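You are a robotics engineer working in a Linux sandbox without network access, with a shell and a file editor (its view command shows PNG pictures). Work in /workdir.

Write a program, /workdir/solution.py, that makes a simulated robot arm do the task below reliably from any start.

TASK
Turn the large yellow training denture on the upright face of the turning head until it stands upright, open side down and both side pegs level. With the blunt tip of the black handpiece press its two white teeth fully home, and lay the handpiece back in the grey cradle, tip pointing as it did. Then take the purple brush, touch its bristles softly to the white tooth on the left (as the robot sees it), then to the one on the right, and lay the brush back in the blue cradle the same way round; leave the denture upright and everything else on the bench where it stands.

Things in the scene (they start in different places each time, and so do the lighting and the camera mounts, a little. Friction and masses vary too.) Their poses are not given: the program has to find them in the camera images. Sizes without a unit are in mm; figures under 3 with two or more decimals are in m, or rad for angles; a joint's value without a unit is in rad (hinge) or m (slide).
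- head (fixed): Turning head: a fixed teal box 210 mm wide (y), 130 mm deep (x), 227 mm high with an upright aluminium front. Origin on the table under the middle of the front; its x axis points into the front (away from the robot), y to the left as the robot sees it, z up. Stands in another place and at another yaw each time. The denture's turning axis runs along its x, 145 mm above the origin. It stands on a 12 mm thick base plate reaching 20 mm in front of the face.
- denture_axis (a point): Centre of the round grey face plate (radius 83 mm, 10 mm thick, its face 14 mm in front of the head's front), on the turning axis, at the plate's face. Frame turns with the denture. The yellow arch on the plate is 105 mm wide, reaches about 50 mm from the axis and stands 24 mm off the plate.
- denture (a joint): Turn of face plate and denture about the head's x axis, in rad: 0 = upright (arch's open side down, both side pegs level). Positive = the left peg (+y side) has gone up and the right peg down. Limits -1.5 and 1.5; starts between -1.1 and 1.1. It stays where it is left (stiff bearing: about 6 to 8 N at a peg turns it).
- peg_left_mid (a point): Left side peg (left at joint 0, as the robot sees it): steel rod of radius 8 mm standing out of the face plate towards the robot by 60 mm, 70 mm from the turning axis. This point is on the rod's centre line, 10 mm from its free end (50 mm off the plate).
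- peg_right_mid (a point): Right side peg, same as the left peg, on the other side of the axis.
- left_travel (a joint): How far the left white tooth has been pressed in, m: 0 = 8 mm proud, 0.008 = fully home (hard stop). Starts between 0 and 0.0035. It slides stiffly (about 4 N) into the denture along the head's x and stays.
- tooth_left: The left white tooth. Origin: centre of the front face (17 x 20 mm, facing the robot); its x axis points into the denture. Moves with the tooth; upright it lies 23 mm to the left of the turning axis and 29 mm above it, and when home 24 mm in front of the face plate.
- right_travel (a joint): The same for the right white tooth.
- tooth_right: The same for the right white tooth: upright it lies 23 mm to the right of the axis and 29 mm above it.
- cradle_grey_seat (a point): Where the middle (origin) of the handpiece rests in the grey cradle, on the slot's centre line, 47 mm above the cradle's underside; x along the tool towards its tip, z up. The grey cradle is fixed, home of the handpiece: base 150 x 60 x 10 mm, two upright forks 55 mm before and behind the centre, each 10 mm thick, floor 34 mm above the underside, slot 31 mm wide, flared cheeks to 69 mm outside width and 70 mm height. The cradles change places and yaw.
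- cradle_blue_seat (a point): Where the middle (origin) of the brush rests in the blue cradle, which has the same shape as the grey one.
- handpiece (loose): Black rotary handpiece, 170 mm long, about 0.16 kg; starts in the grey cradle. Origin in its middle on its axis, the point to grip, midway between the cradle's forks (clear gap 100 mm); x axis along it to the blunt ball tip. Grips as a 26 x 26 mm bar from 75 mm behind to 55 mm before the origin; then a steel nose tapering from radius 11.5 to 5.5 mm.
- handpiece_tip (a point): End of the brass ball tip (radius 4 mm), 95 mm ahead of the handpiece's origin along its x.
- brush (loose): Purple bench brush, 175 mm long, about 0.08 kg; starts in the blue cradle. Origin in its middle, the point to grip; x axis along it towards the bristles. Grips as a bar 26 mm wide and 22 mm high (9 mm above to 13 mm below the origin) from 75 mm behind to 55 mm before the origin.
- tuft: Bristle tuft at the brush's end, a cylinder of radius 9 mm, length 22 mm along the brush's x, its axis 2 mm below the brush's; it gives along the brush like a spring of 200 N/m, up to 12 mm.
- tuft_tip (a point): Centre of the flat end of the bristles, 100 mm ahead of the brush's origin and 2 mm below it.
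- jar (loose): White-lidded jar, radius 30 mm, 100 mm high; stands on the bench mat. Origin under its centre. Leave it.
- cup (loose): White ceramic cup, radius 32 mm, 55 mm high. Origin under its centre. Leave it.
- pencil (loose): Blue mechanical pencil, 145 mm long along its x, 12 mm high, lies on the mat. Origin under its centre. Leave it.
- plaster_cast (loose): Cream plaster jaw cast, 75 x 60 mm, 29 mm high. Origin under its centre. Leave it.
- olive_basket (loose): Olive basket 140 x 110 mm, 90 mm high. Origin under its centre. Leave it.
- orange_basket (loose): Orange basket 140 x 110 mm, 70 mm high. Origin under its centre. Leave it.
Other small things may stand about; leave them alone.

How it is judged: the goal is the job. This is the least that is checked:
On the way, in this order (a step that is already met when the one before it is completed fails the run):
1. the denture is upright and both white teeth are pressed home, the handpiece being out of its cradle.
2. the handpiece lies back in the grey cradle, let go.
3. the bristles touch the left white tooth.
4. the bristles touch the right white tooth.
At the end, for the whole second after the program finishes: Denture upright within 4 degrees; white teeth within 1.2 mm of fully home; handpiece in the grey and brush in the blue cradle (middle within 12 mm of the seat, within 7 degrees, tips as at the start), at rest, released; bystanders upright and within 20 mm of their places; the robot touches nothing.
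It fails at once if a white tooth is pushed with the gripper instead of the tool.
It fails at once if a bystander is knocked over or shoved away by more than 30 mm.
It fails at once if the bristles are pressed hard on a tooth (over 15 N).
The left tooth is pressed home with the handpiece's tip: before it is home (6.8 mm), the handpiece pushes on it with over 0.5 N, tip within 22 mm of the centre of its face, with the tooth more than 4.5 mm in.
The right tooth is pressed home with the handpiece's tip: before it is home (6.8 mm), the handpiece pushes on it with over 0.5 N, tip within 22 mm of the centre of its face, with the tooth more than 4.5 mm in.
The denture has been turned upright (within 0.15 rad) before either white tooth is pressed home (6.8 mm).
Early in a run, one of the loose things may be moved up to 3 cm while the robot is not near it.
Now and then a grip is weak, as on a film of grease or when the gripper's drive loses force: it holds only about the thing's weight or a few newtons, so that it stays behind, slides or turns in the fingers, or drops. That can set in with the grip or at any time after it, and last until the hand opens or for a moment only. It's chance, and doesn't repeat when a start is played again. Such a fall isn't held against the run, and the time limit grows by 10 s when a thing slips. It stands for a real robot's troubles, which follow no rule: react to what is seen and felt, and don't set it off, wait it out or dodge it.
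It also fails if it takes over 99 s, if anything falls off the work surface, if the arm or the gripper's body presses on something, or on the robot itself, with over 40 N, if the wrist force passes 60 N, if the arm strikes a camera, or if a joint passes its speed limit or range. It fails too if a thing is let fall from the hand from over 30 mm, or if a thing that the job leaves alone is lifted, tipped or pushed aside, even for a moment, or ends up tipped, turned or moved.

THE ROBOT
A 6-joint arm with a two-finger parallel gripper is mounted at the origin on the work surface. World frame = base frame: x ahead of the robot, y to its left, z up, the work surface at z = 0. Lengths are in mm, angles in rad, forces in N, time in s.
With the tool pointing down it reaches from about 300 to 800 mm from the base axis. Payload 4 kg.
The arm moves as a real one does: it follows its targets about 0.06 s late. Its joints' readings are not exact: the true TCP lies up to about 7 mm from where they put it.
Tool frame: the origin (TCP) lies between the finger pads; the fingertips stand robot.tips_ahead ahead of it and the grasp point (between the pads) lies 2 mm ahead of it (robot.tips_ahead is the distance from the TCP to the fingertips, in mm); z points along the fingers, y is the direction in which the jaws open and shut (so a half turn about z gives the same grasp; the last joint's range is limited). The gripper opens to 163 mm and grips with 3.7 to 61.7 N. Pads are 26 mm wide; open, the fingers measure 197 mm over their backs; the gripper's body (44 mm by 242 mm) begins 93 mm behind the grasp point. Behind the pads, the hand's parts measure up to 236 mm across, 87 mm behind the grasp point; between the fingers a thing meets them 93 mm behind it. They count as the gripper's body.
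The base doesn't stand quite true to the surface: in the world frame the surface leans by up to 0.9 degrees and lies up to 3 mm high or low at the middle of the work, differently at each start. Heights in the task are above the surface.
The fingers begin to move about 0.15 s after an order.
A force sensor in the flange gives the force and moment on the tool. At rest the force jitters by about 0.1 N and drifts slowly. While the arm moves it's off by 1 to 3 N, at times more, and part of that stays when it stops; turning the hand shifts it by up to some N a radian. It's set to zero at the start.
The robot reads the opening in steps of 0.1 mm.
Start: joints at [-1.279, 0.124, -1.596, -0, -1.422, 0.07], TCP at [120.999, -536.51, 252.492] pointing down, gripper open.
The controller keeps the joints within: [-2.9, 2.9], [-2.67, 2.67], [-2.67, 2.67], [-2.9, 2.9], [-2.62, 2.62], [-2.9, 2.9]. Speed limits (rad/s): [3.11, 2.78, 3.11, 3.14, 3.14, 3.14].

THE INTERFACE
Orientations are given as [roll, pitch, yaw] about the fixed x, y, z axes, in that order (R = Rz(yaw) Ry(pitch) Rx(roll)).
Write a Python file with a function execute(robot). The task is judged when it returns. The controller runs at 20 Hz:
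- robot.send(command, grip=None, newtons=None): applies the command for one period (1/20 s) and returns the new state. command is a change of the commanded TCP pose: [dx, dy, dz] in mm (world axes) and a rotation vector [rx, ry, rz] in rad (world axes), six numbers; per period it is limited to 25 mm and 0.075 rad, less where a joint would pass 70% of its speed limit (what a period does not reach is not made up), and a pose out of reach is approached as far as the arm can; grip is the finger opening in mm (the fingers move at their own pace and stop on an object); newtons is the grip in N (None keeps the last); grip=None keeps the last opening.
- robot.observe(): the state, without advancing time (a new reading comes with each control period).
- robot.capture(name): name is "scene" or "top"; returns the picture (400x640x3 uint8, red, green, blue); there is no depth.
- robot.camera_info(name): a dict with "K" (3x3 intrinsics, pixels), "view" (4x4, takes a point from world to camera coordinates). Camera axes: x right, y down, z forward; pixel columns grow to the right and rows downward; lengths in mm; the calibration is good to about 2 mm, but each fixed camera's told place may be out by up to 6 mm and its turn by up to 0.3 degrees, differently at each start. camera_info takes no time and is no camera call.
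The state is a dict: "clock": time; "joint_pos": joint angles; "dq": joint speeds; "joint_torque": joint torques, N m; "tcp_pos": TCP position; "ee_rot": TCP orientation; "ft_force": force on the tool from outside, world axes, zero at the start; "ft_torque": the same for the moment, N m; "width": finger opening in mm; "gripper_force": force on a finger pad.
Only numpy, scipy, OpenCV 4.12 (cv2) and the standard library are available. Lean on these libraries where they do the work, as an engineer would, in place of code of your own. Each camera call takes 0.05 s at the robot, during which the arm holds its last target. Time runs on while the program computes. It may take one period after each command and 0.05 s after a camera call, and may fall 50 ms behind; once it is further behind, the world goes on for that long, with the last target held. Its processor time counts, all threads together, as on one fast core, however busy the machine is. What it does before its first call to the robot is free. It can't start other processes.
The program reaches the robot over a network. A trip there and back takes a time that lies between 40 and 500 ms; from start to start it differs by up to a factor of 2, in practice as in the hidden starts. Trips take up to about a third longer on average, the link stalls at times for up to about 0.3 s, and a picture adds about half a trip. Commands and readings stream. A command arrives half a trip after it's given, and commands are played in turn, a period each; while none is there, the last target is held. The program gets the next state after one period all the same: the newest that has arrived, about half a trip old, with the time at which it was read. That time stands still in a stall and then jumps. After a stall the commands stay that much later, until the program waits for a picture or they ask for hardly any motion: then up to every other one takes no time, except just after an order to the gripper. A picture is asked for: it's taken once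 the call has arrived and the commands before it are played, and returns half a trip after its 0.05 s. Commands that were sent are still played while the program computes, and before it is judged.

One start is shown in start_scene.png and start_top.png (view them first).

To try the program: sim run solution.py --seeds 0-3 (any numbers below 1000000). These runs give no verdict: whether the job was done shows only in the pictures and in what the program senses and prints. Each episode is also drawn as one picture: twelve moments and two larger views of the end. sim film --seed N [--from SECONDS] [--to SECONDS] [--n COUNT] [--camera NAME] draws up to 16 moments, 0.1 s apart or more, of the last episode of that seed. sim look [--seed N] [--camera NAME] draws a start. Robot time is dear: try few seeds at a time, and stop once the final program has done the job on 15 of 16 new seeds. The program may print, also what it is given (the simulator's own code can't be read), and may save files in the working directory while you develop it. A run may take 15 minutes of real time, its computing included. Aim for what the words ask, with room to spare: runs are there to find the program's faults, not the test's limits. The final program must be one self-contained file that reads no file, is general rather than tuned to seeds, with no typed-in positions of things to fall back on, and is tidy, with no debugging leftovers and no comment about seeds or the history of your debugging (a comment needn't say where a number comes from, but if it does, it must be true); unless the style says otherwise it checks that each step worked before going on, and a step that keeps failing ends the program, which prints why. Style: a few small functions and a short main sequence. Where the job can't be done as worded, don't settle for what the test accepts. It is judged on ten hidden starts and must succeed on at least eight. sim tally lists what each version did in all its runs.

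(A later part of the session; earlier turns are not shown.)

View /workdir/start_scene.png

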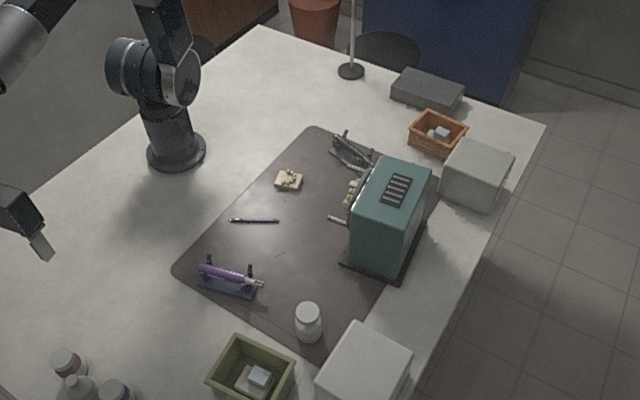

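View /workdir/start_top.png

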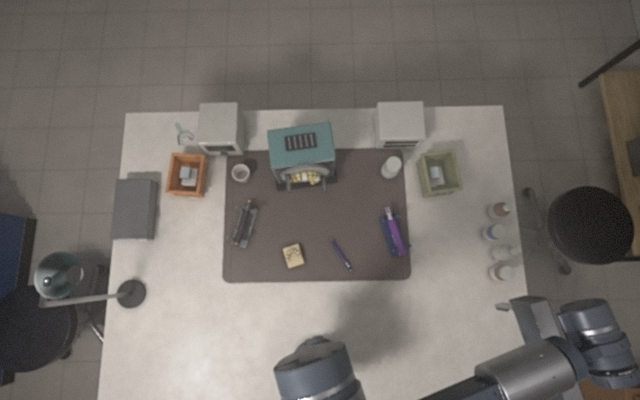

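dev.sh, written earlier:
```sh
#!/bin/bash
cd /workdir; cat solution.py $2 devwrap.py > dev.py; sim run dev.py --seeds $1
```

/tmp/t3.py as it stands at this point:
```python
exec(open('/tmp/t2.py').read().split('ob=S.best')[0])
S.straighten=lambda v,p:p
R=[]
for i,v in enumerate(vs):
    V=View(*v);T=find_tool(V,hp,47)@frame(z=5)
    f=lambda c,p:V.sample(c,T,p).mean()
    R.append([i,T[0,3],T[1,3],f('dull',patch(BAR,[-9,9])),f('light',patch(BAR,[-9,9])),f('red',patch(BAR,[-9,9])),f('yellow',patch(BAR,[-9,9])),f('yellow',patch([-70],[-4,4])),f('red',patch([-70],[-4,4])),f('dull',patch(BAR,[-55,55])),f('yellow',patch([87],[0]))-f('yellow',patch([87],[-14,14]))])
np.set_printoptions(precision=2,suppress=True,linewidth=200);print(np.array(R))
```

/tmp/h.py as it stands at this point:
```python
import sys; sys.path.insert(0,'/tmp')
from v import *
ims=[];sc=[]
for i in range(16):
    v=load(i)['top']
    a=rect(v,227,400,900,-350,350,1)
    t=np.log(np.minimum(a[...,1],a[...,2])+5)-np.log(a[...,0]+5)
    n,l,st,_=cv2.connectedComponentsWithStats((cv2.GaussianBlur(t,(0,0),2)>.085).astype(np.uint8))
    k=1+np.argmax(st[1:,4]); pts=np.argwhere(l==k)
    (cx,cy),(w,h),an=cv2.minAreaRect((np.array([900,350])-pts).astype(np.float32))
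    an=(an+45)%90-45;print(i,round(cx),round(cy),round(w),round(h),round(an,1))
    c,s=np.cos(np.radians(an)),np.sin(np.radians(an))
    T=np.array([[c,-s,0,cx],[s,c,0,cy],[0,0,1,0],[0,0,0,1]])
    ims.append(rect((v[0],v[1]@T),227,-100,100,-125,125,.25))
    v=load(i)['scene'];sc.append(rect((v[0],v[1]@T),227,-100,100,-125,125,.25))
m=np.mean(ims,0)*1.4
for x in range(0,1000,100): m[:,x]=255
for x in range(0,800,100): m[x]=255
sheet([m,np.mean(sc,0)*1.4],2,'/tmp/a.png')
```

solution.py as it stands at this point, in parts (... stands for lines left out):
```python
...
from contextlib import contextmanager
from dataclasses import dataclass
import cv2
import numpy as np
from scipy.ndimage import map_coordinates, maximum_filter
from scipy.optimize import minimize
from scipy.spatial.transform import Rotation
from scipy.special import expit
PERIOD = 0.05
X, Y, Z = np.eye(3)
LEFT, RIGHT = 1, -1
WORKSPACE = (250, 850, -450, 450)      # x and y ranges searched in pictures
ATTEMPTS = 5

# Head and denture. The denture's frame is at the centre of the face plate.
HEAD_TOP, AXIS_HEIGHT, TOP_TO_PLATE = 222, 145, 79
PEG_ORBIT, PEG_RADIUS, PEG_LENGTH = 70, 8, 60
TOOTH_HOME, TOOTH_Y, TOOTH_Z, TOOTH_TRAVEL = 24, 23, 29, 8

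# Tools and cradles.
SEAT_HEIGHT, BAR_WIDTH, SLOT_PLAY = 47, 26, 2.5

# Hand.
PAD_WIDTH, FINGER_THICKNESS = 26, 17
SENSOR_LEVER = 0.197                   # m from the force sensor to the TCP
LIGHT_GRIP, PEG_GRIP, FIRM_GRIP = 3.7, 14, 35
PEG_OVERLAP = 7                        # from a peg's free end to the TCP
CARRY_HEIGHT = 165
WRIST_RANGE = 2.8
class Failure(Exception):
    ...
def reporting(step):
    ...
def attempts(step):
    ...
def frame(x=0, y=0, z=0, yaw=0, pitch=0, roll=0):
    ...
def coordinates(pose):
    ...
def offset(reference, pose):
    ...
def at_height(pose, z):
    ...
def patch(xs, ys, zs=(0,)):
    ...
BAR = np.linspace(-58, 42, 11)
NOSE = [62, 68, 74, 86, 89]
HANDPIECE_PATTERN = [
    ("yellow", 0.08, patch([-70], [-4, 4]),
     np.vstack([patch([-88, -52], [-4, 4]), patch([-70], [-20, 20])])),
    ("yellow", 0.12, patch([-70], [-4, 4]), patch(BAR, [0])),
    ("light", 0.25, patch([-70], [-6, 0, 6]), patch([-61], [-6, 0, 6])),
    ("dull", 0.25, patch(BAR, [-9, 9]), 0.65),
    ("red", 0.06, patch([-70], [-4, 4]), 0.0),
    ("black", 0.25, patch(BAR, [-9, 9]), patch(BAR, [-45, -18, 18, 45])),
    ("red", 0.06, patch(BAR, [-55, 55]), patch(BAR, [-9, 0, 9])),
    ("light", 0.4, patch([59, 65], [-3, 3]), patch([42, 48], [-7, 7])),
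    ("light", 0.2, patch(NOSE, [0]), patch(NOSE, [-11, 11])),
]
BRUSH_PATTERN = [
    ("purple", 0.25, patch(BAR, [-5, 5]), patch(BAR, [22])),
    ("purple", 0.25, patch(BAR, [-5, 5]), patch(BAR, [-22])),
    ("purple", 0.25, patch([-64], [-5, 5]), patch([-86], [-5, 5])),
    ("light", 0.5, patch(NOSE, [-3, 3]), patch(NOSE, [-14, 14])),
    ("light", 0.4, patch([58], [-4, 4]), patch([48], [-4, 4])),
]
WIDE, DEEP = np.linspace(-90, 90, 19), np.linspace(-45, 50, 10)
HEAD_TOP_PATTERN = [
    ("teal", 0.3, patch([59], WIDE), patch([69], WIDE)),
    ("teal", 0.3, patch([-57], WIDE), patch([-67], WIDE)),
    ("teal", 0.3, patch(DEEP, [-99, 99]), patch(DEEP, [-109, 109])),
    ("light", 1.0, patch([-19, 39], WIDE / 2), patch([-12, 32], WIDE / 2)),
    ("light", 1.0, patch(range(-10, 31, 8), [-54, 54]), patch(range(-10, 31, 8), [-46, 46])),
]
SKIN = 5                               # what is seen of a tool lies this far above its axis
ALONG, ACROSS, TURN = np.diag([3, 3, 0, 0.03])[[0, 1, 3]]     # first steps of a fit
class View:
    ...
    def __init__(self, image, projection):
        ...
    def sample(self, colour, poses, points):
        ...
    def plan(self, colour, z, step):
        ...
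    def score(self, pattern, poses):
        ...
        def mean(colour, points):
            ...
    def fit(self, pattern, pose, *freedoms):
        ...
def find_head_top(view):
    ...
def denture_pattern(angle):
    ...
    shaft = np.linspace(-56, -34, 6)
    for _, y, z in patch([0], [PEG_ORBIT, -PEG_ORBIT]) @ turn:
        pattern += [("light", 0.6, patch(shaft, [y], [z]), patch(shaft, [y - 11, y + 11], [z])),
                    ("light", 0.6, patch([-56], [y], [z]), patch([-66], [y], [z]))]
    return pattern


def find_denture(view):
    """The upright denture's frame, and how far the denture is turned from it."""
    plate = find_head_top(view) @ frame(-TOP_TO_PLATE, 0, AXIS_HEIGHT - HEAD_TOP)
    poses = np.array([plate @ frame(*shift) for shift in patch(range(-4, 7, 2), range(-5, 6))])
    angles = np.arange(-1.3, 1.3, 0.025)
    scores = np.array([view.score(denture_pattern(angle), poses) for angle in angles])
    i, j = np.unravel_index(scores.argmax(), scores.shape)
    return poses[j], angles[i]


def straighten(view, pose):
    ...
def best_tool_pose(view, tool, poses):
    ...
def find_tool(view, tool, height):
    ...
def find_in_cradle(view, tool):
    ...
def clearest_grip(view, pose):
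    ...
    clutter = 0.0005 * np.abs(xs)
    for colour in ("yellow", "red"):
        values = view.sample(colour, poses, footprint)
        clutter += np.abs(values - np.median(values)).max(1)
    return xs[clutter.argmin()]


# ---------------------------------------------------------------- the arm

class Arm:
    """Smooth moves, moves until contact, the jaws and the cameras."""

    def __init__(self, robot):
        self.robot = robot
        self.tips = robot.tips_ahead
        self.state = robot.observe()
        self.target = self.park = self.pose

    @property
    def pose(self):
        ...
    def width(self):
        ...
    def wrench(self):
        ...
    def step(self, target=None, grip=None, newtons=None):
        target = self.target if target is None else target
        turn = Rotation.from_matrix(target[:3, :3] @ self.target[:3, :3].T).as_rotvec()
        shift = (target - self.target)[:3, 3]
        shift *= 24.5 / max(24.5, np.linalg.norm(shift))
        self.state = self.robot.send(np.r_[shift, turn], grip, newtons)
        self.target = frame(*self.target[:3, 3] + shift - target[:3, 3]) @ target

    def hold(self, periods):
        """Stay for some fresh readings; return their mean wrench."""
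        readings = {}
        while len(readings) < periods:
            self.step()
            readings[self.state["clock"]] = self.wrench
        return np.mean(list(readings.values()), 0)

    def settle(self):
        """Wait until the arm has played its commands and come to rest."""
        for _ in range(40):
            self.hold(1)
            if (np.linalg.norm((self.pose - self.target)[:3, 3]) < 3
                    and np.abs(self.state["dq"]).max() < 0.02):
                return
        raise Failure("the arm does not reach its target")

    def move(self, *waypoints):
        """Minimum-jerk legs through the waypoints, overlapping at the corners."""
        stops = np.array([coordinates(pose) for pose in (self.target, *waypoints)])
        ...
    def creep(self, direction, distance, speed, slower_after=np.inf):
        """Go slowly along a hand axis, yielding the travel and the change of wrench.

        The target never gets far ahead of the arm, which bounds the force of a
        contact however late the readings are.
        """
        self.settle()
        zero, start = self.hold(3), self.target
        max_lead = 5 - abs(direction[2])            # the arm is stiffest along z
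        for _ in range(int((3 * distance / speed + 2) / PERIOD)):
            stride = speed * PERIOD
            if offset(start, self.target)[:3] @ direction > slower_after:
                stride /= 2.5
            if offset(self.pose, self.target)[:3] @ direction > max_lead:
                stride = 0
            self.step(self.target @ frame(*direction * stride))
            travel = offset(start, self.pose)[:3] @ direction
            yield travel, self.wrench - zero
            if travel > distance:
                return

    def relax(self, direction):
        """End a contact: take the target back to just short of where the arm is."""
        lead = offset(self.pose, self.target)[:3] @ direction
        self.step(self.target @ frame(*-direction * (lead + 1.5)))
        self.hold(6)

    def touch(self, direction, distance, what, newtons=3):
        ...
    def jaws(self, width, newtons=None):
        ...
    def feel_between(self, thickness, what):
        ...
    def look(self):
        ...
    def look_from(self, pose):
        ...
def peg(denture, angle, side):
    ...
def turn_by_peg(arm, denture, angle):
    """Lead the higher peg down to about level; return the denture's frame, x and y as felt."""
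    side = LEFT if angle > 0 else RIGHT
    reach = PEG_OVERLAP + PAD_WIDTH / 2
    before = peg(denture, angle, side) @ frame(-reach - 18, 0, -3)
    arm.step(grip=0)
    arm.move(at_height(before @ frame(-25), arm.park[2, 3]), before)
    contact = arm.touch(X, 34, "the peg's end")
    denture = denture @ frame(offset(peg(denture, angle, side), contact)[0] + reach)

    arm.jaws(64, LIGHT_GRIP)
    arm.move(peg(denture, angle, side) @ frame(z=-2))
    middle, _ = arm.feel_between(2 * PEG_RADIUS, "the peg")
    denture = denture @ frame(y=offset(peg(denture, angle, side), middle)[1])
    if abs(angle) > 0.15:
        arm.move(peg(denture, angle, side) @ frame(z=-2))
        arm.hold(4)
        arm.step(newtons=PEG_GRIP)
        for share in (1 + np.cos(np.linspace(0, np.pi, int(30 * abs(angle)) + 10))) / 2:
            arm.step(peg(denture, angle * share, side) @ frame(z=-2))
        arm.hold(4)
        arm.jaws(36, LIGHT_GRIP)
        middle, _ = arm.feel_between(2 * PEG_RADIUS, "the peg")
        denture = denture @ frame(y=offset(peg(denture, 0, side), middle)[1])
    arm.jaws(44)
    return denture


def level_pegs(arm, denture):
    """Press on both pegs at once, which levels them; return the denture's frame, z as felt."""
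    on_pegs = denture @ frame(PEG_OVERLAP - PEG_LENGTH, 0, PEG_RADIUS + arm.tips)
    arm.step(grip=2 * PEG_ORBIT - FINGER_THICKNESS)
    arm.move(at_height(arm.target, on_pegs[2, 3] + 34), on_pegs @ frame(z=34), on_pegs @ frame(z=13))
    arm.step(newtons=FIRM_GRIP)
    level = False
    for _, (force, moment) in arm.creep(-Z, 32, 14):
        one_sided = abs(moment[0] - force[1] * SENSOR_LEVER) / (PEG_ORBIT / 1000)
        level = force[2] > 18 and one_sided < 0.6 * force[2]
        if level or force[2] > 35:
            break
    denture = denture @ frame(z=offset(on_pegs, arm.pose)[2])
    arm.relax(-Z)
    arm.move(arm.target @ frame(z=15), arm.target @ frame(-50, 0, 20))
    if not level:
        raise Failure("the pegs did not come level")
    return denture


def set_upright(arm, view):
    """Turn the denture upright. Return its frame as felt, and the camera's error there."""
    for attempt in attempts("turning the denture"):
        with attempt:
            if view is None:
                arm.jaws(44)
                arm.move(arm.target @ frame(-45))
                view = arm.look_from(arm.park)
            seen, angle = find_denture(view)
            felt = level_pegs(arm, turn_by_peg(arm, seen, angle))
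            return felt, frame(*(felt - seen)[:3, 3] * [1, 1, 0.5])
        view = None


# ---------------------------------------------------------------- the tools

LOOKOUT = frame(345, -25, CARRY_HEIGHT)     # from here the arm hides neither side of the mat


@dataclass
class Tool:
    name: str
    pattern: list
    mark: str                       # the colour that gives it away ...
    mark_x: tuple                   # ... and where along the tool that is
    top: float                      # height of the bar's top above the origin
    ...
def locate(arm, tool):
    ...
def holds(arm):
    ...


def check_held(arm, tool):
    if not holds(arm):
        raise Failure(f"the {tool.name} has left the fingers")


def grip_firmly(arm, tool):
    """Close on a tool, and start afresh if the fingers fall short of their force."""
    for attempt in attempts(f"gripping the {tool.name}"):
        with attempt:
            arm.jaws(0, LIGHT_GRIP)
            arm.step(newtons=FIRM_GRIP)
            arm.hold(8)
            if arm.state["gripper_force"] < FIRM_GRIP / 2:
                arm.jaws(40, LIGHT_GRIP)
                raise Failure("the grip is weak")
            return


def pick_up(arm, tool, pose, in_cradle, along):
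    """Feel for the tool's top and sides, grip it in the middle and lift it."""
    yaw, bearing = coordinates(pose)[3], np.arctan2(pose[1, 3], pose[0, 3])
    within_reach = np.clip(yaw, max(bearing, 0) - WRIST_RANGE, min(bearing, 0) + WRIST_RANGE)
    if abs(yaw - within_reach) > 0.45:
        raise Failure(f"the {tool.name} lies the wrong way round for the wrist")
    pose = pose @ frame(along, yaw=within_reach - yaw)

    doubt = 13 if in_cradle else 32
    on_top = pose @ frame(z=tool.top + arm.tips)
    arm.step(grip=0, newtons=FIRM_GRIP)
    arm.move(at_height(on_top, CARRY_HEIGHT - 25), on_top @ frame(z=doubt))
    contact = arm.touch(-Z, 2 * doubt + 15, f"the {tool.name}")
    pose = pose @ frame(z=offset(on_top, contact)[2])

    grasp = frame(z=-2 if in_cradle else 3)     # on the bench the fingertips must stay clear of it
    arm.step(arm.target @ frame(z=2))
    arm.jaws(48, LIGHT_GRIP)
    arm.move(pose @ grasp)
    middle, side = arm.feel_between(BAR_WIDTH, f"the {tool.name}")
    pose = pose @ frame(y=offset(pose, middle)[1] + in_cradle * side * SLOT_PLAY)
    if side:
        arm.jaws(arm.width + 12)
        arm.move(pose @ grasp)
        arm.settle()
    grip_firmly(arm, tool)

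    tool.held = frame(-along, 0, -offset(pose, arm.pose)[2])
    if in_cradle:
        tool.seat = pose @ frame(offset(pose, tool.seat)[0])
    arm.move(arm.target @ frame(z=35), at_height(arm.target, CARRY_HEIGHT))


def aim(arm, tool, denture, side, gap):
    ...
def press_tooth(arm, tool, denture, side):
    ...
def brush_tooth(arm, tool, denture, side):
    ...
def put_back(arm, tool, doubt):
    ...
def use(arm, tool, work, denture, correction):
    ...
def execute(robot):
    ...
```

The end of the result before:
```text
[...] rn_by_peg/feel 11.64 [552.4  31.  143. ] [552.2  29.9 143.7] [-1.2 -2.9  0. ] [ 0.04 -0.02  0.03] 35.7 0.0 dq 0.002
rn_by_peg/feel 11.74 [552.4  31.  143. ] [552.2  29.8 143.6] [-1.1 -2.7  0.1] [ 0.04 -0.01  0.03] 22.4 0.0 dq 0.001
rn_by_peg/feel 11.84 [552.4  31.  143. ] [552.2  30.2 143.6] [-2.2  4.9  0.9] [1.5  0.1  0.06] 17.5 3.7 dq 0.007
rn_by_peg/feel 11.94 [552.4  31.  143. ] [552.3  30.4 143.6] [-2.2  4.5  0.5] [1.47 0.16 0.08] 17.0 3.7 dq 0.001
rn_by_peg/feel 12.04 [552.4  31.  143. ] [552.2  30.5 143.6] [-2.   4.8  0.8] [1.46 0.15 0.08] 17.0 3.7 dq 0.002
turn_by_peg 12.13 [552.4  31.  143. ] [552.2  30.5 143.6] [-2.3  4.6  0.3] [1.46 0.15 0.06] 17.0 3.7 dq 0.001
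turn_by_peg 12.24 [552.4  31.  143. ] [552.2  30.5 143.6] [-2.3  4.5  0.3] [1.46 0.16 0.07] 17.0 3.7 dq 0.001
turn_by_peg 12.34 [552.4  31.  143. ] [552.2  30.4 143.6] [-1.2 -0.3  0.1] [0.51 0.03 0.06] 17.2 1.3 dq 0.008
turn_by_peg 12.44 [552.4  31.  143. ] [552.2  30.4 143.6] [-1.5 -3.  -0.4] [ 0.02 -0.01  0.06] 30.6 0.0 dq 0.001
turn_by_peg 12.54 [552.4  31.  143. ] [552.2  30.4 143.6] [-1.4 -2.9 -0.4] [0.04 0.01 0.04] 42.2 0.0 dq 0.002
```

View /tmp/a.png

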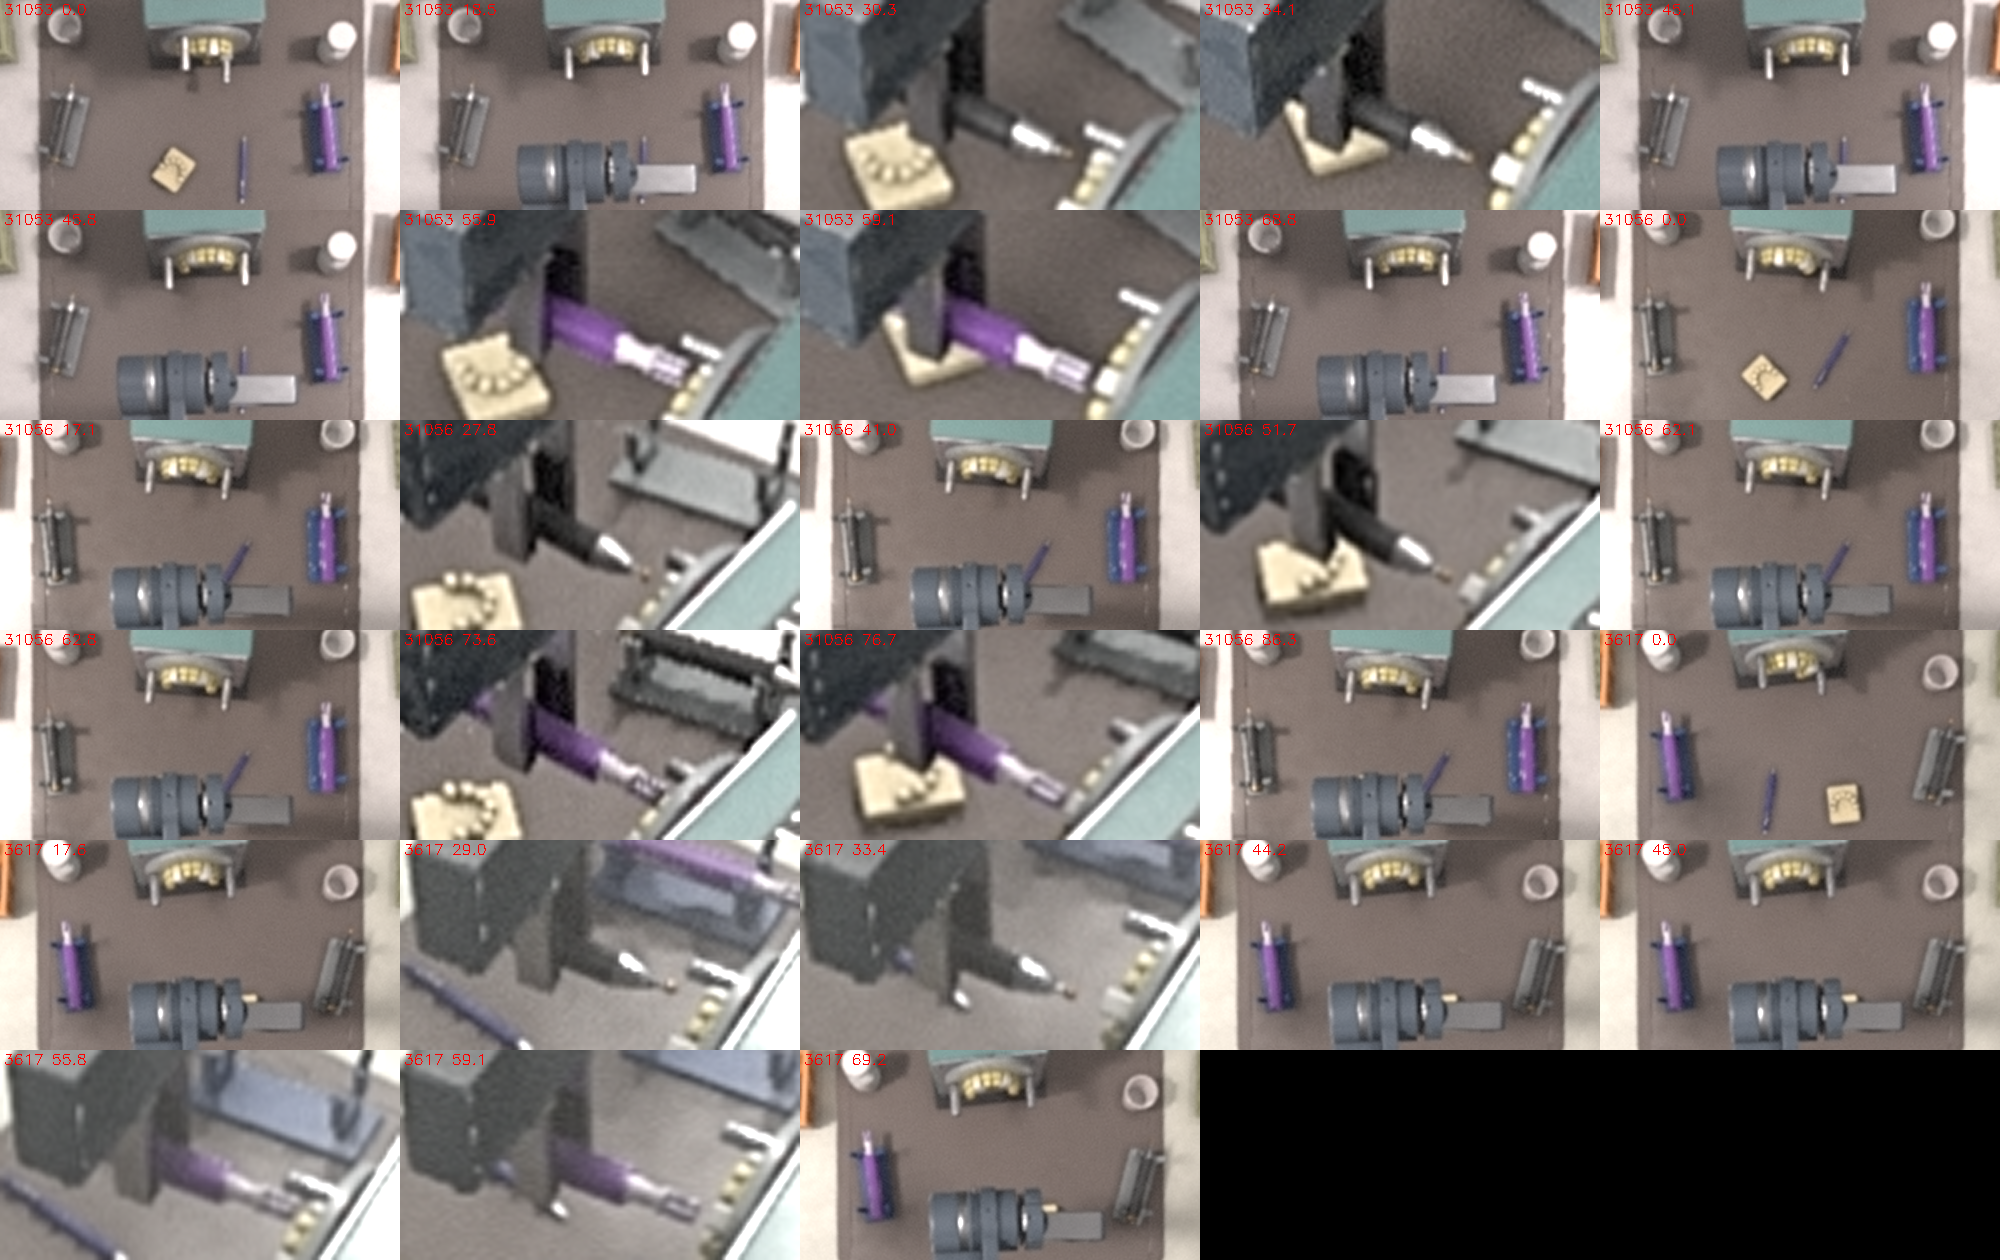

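```bash
cd /workdir; cat > /tmp/ih.py <<'E'
exec(open('/tmp/t2.py').read().split('vs=[]')[0])
np.set_printoptions(precision=1,suppress=True,linewidth=200)
SL=np.linspace(-10,30,6);W=np.linspace(-42,42,9)
VENT=[("light",1,patch([-19,39],W),patch([-12,32],W)),("light",1,patch(SL,[-54,54]),patch(SL,[-47,47])),("teal",.2,patch([-22,42],W),patch([-5,25],W)),("teal",.2,patch(SL,[-60,60]),patch(SL,[-40,40]))]
FR=[28,35,42,49];NS=[61,67,73];TF=[62,70,78,86,94]
HB=[("purple",.2,patch(FR,[0],[-7,7]),patch(FR,[0],[-30,30])),("purple",.2,patch([42],[0],[-5,5]),patch([66],[0],[-5,5])),("light",.5,patch([60,66],[0],[-5,5]),patch([42,48],[0],[-5,5])),("light",.4,patch(TF,[0],[-6,2]),patch(TF,[0],[-22,18])),("purple",.1,patch([80,86,92],[0],[-6,2]),patch([80,86,92],[0],[-26,22]))]
HH=[("light",.4,patch(FR,[0],[-28,28]),patch(FR,[0],[-12,0,12])),("light",.6,patch([60,66],[0],[-5,5]),patch([42,48],[0],[-8,8])),("light",.3,patch([60,66,72,88],[0],[0]),patch([60,66,72,88],[0],[-18,18])),("yellow",.06,patch([89],[0],[0]),np.vstack([patch([89],[0],[-18,18]),patch([70],[0],[0])]))]
import re
ids=re.findall(r'log \d+_(\d+)',open('/tmp/o.txt').read());ims=[]
MV=np.array([[3,0,0,0,0],[0,0,3,0,0],[0,0,0,0,.04]])
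for k in ids:
    d=pickle.load(open(glob.glob(f'/workdir/logs/*_{k}.pkl')[0],'rb'))
    D=[c[2] for c in d['calls'] if c[0]=='level_pegs'][0]
    res=[c[2] for c in d['calls'] if c[0].endswith('tooth')]
    sp=[p for p in d['pics'] if -np.linalg.solve(p[2][:,:3],p[2][:,3])[0]>600]
    for j,(t,im,P,T) in enumerate(sp):
        t0=time.time();V=View(im.astype(np.float32),P);top=D@frame(77,0,77)
        c=np.array([top@frame(*p) for p in patch(range(-24,25,3),range(-24,25,3))]);U,s0=V.fit(VENT,c[V.score(VENT,c).argmax()],ALONG,ACROSS)
        V.projection=P@U@np.linalg.inv(top)
        pat=HH if j<2 else HB;T=T@frame(z=1.5)
        c=np.array([frame(x,0,z) for x in range(-24,13,4) for z in range(-20,9,4)])[:,None]@np.array([frame(pitch=a) for a in np.arange(-.7,.71,.07)]);c=(T@c).reshape(-1,4,4)
        F,s=V.fit(pat,c[V.score(pat,c).argmax()],*MV);o=offset(T,F);tip=offset(T@frame(97),F@frame(97))
        print(k,j,offset(top,U)[:2],'%.2f'%s0,'| x %.1f z %.1f pitch %.1f tipz %.1f s %.2f nom %.2f'%(o[0],o[2],np.degrees(o[4]),tip[2],s,V.score(pat,T)),np.array(res[j]),round(time.time()-t0,2))
        ims.append(rect((im.astype(np.float32),V.projection@T@frame(roll=np.pi/2)),0,-20,125,-50,50,.7)*1.4)
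        for x in(55,97): cv2.circle(ims[-1],(71,int((125-x)/.7)),2,(255,0,0),-1)
sheet(ims,12,'/tmp/a.png')
E
python3 /tmp/ih.py
```

View /tmp/a.png

```text
31053 0 [4.7 5.4] 0.65 | x -3.5 z 3.5 pitch 7.8 tipz -9.6 s 0.79 nom 0.68 [-6.3  1.1] 0.13
31053 1 [4.6 5.4] 0.65 | x -4.6 z 3.8 pitch 11.3 tipz -15.3 s 0.80 nom 0.58 [-4.2  1. ] 0.11
31053 2 [4.6 5.4] 0.65 | x -1.1 z -5.9 pitch -0.9 tipz -4.4 s 0.82 nom 0.78 1.076462172281083 0.13
31053 3 [4.7 5.5] 0.65 | x -2.7 z -3.3 pitch 3.2 tipz -8.7 s 0.79 nom 0.73 0.5797148399306593 0.12
31057 0 [-3.4  7.6] 0.58 | x -7.7 z -0.0 pitch 0.5 tipz -0.8 s 0.63 nom 0.51 [-0.4  5.2] 0.12
31057 1 [-3.4  7.5] 0.57 | x -21.5 z 5.3 pitch -35.7 tipz 62.0 s 0.72 nom 0.41 [-2.3  5.4] 0.1
31057 2 [-3.3  7.5] 0.58 | x -5.3 z -13.9 pitch -13.7 tipz 9.1 s 0.61 nom 0.46 2.925879338534344 0.13
31057 3 [-3.4  7.5] 0.57 | x -6.8 z -4.1 pitch -3.5 tipz 1.9 s 0.63 nom 0.55 2.600875842632661 0.1
31056 0 [-3.9  4.1] 0.37 | x -2.2 z 0.1 pitch -2.7 tipz 4.7 s 0.82 nom 0.72 [-7.1  0.5] 0.1
31056 1 [-3.9  3.9] 0.38 | x 1.3 z 2.8 pitch -1.1 tipz 4.6 s 0.82 nom 0.57 [-5.5  0.7] 0.12
31056 2 [-3.8  3.8] 0.38 | x -0.1 z -17.9 pitch -16.4 tipz 9.6 s 0.74 nom 0.67 0.8173768793367913 0.13
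31056 3 [-3.6  3.8] 0.37 | x -3.8 z -4.4 pitch -3.2 tipz 1.1 s 0.73 nom 0.71 0.12641832129116892 0.11
31058 0 [3.1 3.6] 0.48 | x -3.2 z 11.1 pitch 5.7 tipz 1.3 s 0.58 nom 0.28 [-4.3  1.6] 0.11
31058 1 [3.1 3.6] 0.49 | x -45.2 z -1.7 pitch 21.6 tipz -37.5 s 0.68 nom 0.36 [-6.7  1.2] 0.12
31058 2 [3.  3.4] 0.48 | x -0.8 z 1.6 pitch -5.3 tipz 10.7 s 0.53 nom 0.42 0.8971393374309287 0.12
31058 3 [3.  3.7] 0.49 | x -3.7 z -18.5 pitch -16.8 tipz 9.5 s 0.51 nom 0.41 1.1982222859016929 0.12
2432 0 [1.1 4.5] 0.56 | x -8.1 z 8.3 pitch 5.9 tipz -1.6 s 0.78 nom 0.70 [-4.5  3.9] 0.11
2432 1 [1.1 4.5] 0.56 | x -4.9 z 6.6 pitch 6.6 tipz -4.5 s 0.77 nom 0.73 [-1.5  3.9] 0.11
2432 2 [1.  4.8] 0.57 | x -2.7 z -5.1 pitch -3.6 tipz 1.1 s 0.81 nom 0.79 1.5811244559012039 0.14
2432 3 [1.  4.8] 0.56 | x -2.4 z -0.7 pitch 1.0 tipz -2.3 s 0.78 nom 0.76 1.2832707923437852 0.12
2832 0 [ 3.8 -2.7] 0.59 | x -3.4 z 2.8 pitch 1.1 tipz 1.0 s 0.69 nom 0.61 [-4.3  2. ] 0.11
2832 1 [ 3.5 -2.8] 0.58 | x -20.2 z -0.0 pitch -39.9 tipz 62.2 s 0.79 nom 0.48 [-3.3  2.1] 0.1
2832 2 [ 3.7 -2.7] 0.59 | x -6.4 z -1.9 pitch 0.4 tipz -2.6 s 0.72 nom 0.65 3.4391737443235115 0.13
2832 3 [ 3.8 -2.6] 0.58 | x -5.7 z -0.8 pitch -0.1 tipz -0.7 s 0.71 nom 0.63 3.35637666865523 0.11
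2901 0 [4.  4.7] 0.62 | x -0.4 z 7.5 pitch 1.9 tipz 4.2 s 0.82 nom 0.62 [-6.7  0. ] 0.11
2901 1 [4.  4.9] 0.62 | x -3.0 z 7.7 pitch 5.0 tipz -0.8 s 0.82 nom 0.79 [-5.7 -0. ] 0.1
2901 2 [4.  4.7] 0.62 | x 0.7 z 0.5 pitch -0.8 tipz 1.9 s 0.80 nom 0.80 -2.69879016862933 0.12
2901 3 [4.  4.7] 0.62 | x 1.1 z 0.7 pitch 0.1 tipz 0.6 s 0.79 nom 0.79 -2.629317492765324 0.11
3617 0 [10.5  2.1] 0.23 | x -7.9 z 3.8 pitch -3.7 tipz 10.0 s 0.72 nom -0.48 [1.3 6.4] 0.11
3617 1 [10.5  2. ] 0.23 | x -6.0 z 1.2 pitch -4.3 tipz 8.5 s 0.74 nom 0.17 [-0.3  6.2] 0.1
3617 2 [10.5  2. ] 0.23 | x 1.1 z -9.3 pitch -13.6 tipz 13.4 s 0.57 nom 0.41 1.1539685898104608 0.13
3617 3 [10.7  2. ] 0.23 | x -2.1 z -7.5 pitch -12.4 tipz 13.4 s 0.59 nom 0.35 0.2938695721222757 0.11
```

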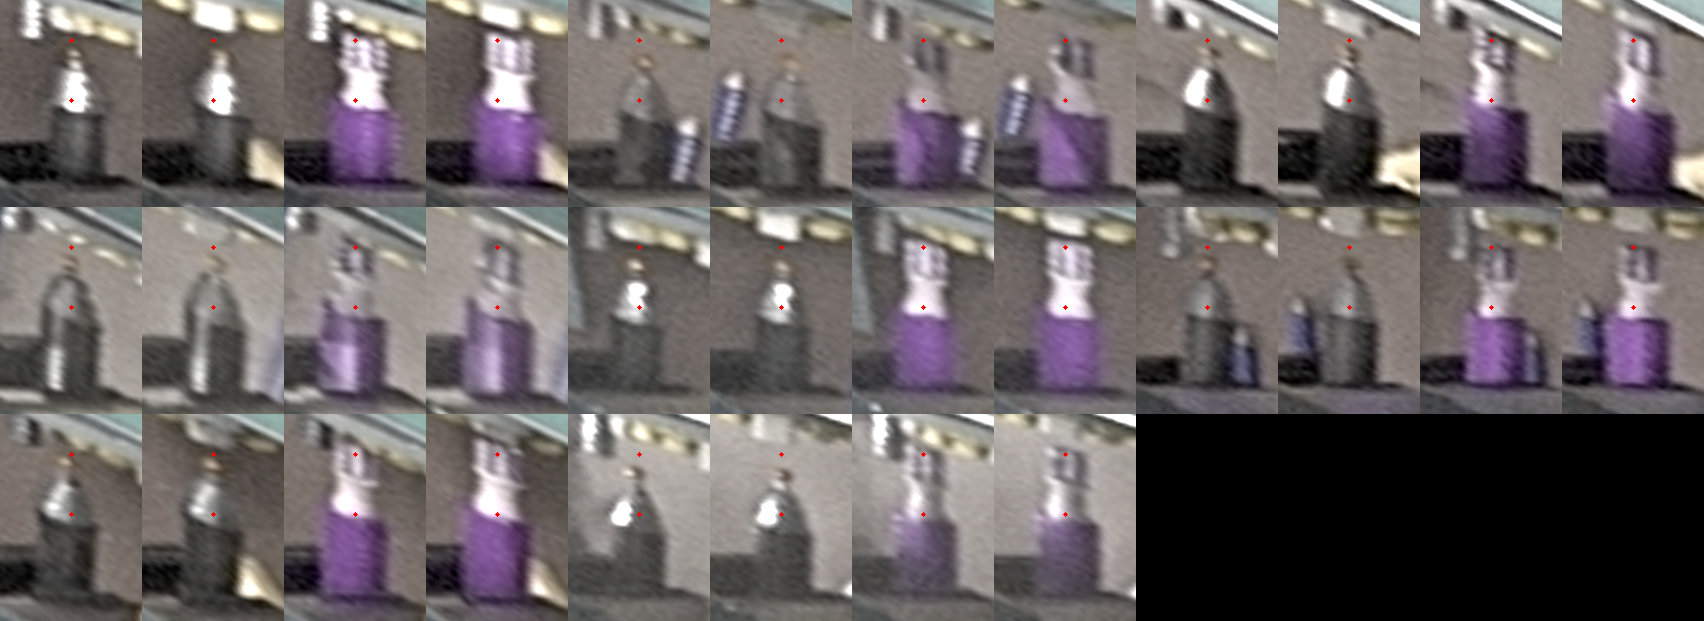

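```bash
cd /workdir; python3 - <<'E'
s=open('solution.py').read()
def R(a,b):
    global s
    assert a in s,a
    s=s.replace(a,b)
def between(a,b,new):
    global s
    i=s.index(a);j=s.index(b,i);s=s[:i]+new+s[j:]
between("    def hold(self","    def settle",'''    def hold(self, readings):
        """Stay for a number of fresh readings; return their mean wrench."""
        wrenches = []
        while len(wrenches) < readings:
            clock = self.state["clock"]
            self.step()
            if self.state["clock"] > clock:
                wrenches.append(self.wrench)
        return np.mean(wrenches, 0)

    def hold_until(self, condition, readings=40):
        for _ in range(readings):
            self.hold(1)
            if condition():
                return True
        return False

''')
between("    def settle","    def move",'''    def settle(self):
        """Wait until the arm has played its commands and come to rest."""
        if not self.hold_until(lambda: np.linalg.norm((self.pose - self.target)[:3, 3]) < 3
                               and np.abs(self.state["dq"]).max() < 0.02):
            raise Failure("the arm does not reach its target")

''')
R("zero, start = self.hold(3), self.target","self.zero, start = self.hold(3), self.target")
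R("yield travel, self.wrench - zero","yield travel, self.wrench - self.zero")
R("self.target = self.park = self.pose\n","self.target = self.park = self.pose\n        self.zero = self.wrench\n")
R("""        self.hold(6)
""","""        self.hold(4)
        self.hold_until(lambda: (self.zero - self.wrench)[0] @ direction < 10, 20)
""")
between("    def jaws","    def look(",'''    def open(self, width):
        self.step(grip=width, newtons=LIGHT_GRIP)
        self.hold_until(lambda: self.width > width - 4)

    def close_lightly(self):
        self.step(grip=0, newtons=LIGHT_GRIP)
        self.hold_until(lambda: self.state["gripper_force"] > 1 or self.width < 4)
        self.hold(2)

    def squeeze(self, newtons, what):
        """Grip a thing, and start afresh if the fingers fall short of their force."""
        for attempt in attempts(f"gripping {what}"):
            with attempt:
                self.close_lightly()
                self.step(newtons=newtons)
                if self.hold_until(lambda: self.state["gripper_force"] > 0.7 * newtons, 14):
                    return
                self.open(40)
                raise Failure("the grip is weak")

    def feel_between(self, thickness, what):
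        """Close lightly on a thing. Return its middle, and the side it pushes the hand to."""
        self.settle()
        zero, opening = self.hold(2), self.width
        self.close_lightly()
        push = (self.hold(2) - zero)[1, 0] / SENSOR_LEVER
        side = np.sign(push) if abs(push) > 2 else 0
        if self.width < thickness - 6 or (not side and self.width > thickness + 6):
            self.open(opening)
            raise Failure(f"what is between the fingers is not {what}")
        return self.pose @ frame(y=side * (self.width - thickness) / 2), side

''')
between("def grip_firmly","def pick_up","")
R("grip_firmly(arm, tool)",'arm.squeeze(FIRM_GRIP, f"the {tool.name}")\n    arm.hold(2)')
import re
s=re.sub(r"arm\.jaws\(([^,)]*)(, LIGHT_GRIP)?\)",r"arm.open(\1)",s)
R("""        arm.hold(4)
        arm.step(newtons=PEG_GRIP)
""","""        arm.hold(4)
        arm.squeeze(PEG_GRIP, "the peg")
""")
R("""        denture = denture @ frame(y=offset(peg(denture, 0, side), middle)[1])
""","""        shortfall = offset(peg(denture, 0, side), middle)[1]
        if abs(shortfall) > 7:
            raise Failure("the peg did not follow the fingers")
        denture = denture @ frame(y=shortfall)
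""")
R("""                arm.open(44)
                arm.move(arm.target @ frame(-45))
                view = arm.look_from(arm.park)""","""                arm.open(max(44, min(arm.width + 20, 160)))
                arm.move(arm.target @ frame(-45))
                view = arm.look_from(LOOKOUT)""")
R("""
LOOKOUT = frame(345, -25, CARRY_HEIGHT)     # from here the arm hides neither side of the mat

""","")
R("""# ---------------------------------------------------------------- the arm
""","""# ---------------------------------------------------------------- the arm

LOOKOUT = frame(345, -25, CARRY_HEIGHT)     # from here the arm hides neither head nor cradles

""")
R("""    if in_cradle:
        tool.seat = pose @ frame(offset(pose, tool.seat)[0])""","""    to_seat = offset(pose, tool.seat)[0]
    if in_cradle and abs(to_seat) < SEAT_TOLERANCE:
        tool.seat = pose @ frame(to_seat)""")
R("[0]) < 7:\n                return","[0]) < SEAT_TOLERANCE:\n                return")
R("SEAT_HEIGHT, BAR_WIDTH, SLOT_PLAY = 47, 26, 2.5","SEAT_HEIGHT, BAR_WIDTH, SLOT_PLAY = 47, 26, 2.5\nSEAT_TOLERANCE = 7")
open('solution.py','w').write(s)
E
cat > scan.py <<'E'
_bt=brush_tooth
def brush_tooth(arm,tool,denture,side):
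    for dz in ((0,-16,-22,-30,16,22) if side==LEFT else (0,)):
        try: print('dz',dz,_bt(arm,tool,denture@frame(z=dz),side))
        except Failure as e: print('dz',dz,e)
E
./dev.sh 36 scan.py; cat > /tmp/d.py <<'E'
exec(open('/tmp/t2.py').read().split('vs=[]')[0])
import re
for k in re.findall(r'log \d+_(\d+)',open('/tmp/o.txt').read()):
    d=pickle.load(open(glob.glob(f'/workdir/logs/*_{k}.pkl')[0],'rb'))
    C=d['calls'];D,a=[c[2] for c in C if c[0]=='find_denture'][0];f=[offset(D,c[2][0])[1] for c in C if 'feel' in c[0]]
    print(k,'%.2f short %.1f'%(a,f[1]-f[0]-np.sign(a)*70*(1-np.cos(a))),[round(find_denture(View(p[1].astype(np.float32),p[2]))[1],2).item() for p in d['pics'][1:] if -np.linalg.solve(p[2][:,:3],p[2][:,3])[0]<600])
E
python3 /tmp/d.py
```

```text
seed 36: ran (79.41 s, 0.47 s of it while the program computed)
  peaks (forces smoothed over 0.04 s; joint_speed as a share of its limit): {'wrist_N': 27.84, 'joint_speed': 0.36}
  printed:
    log 1799230233748_12152
      0.0-  0.0 find_tool [456.2 -279.0 47.0 | 12.8 0.0]
      0.0-  0.0 find_tool [468.9 258.3 47.0 | -3.5 0.0]
      0.0-  0.0 find_denture ([611.9 -14.0 145.0 | -2.7 0.0], -0.68)
      3.7-  5.6   touch [532.3 -65.4 186.5 | -2.7 -0.1]
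      6.6-  7.5   feel ([552.8 -61.3 187.8 | -2.6 -0.1], 1.00)
     10.3- 11.1   feel ([551.8 -77.2 143.8 | -2.7 -0.1], 0)
      0.0- 11.5 turn_by_peg [608.0 -9.8 145.0 | -2.7 0.0]
     11.5- 16.2 level_pegs [608.0 -9.8 141.2 | -2.7 0.0]
     16.2- 17.3 locate ([456.0 -279.1 47.0 | 12.8 0.0], True, 0)
     19.6- 21.2   touch [452.3 -275.4 75.5 | 12.8 -0.1]
     22.5- 23.6   feel ([451.8 -275.1 46.9 | 12.8 -0.1], 0)
     17.3- 25.1 pick_up None
     25.1- 29.5 press_tooth (-6.97, -0.22)
     29.5- 32.9 press_tooth (-6.03, -0.22)
     32.9- 38.7 put_back -0.49
     38.7- 40.6 locate ([456.3 -279.0 47.0 | 12.8 0.0], True, 0)
     40.6- 41.3 locate ([466.8 258.4 47.0 | -3.5 0.0], True, 0)
     43.7- 45.4   touch [463.1 262.3 70.2 | -3.5 -0.1]
     46.5- 47.4   feel ([462.7 261.7 45.6 | -3.5 -0.1], 0)
     41.3- 48.9 pick_up None
    dz 0 -2.2154263642130445
    dz -16 -3.2214288945093017
    dz -22 7.03137589781295
    dz -30 7.177017730756177
    dz 16 -1.7857645567544296
    dz 22 -1.6876935522360554
     48.9- 67.0 brush_tooth None
    dz 0 -2.0471938370941984
     67.0- 69.7 brush_tooth None
     69.7- 75.4 put_back -0.14
     75.4- 77.5 locate ([469.7 258.2 47.0 | -3.5 0.0], True, 0)
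seed 36 drawn, picture: /workdir/pics/film_74_36.png
1 run
31053 0.97 short -0.0 [0.02, 0.07, 0.05, 0.07]
31057 1.05 short -1.4 [-0.03, -0.05, -0.05, -0.05]
31056 0.27 short -0.4 [-0.03, 0.02, -0.0, -0.0, -0.03]
31058 0.32 short 0.3 [-0.03, -0.0, -0.0, -0.0]
2432 -0.73 short 0.4 [-0.03, -0.03, -0.03, -0.03]
2832 0.27 short 0.1 [0.05, 0.05, 0.05, 0.05]
2901 -0.68 short -0.6 [0.02, -0.03, -0.03, -0.0]
3617 0.65 short -0.1 [-0.0, -0.03, -0.03, -0.03]
```

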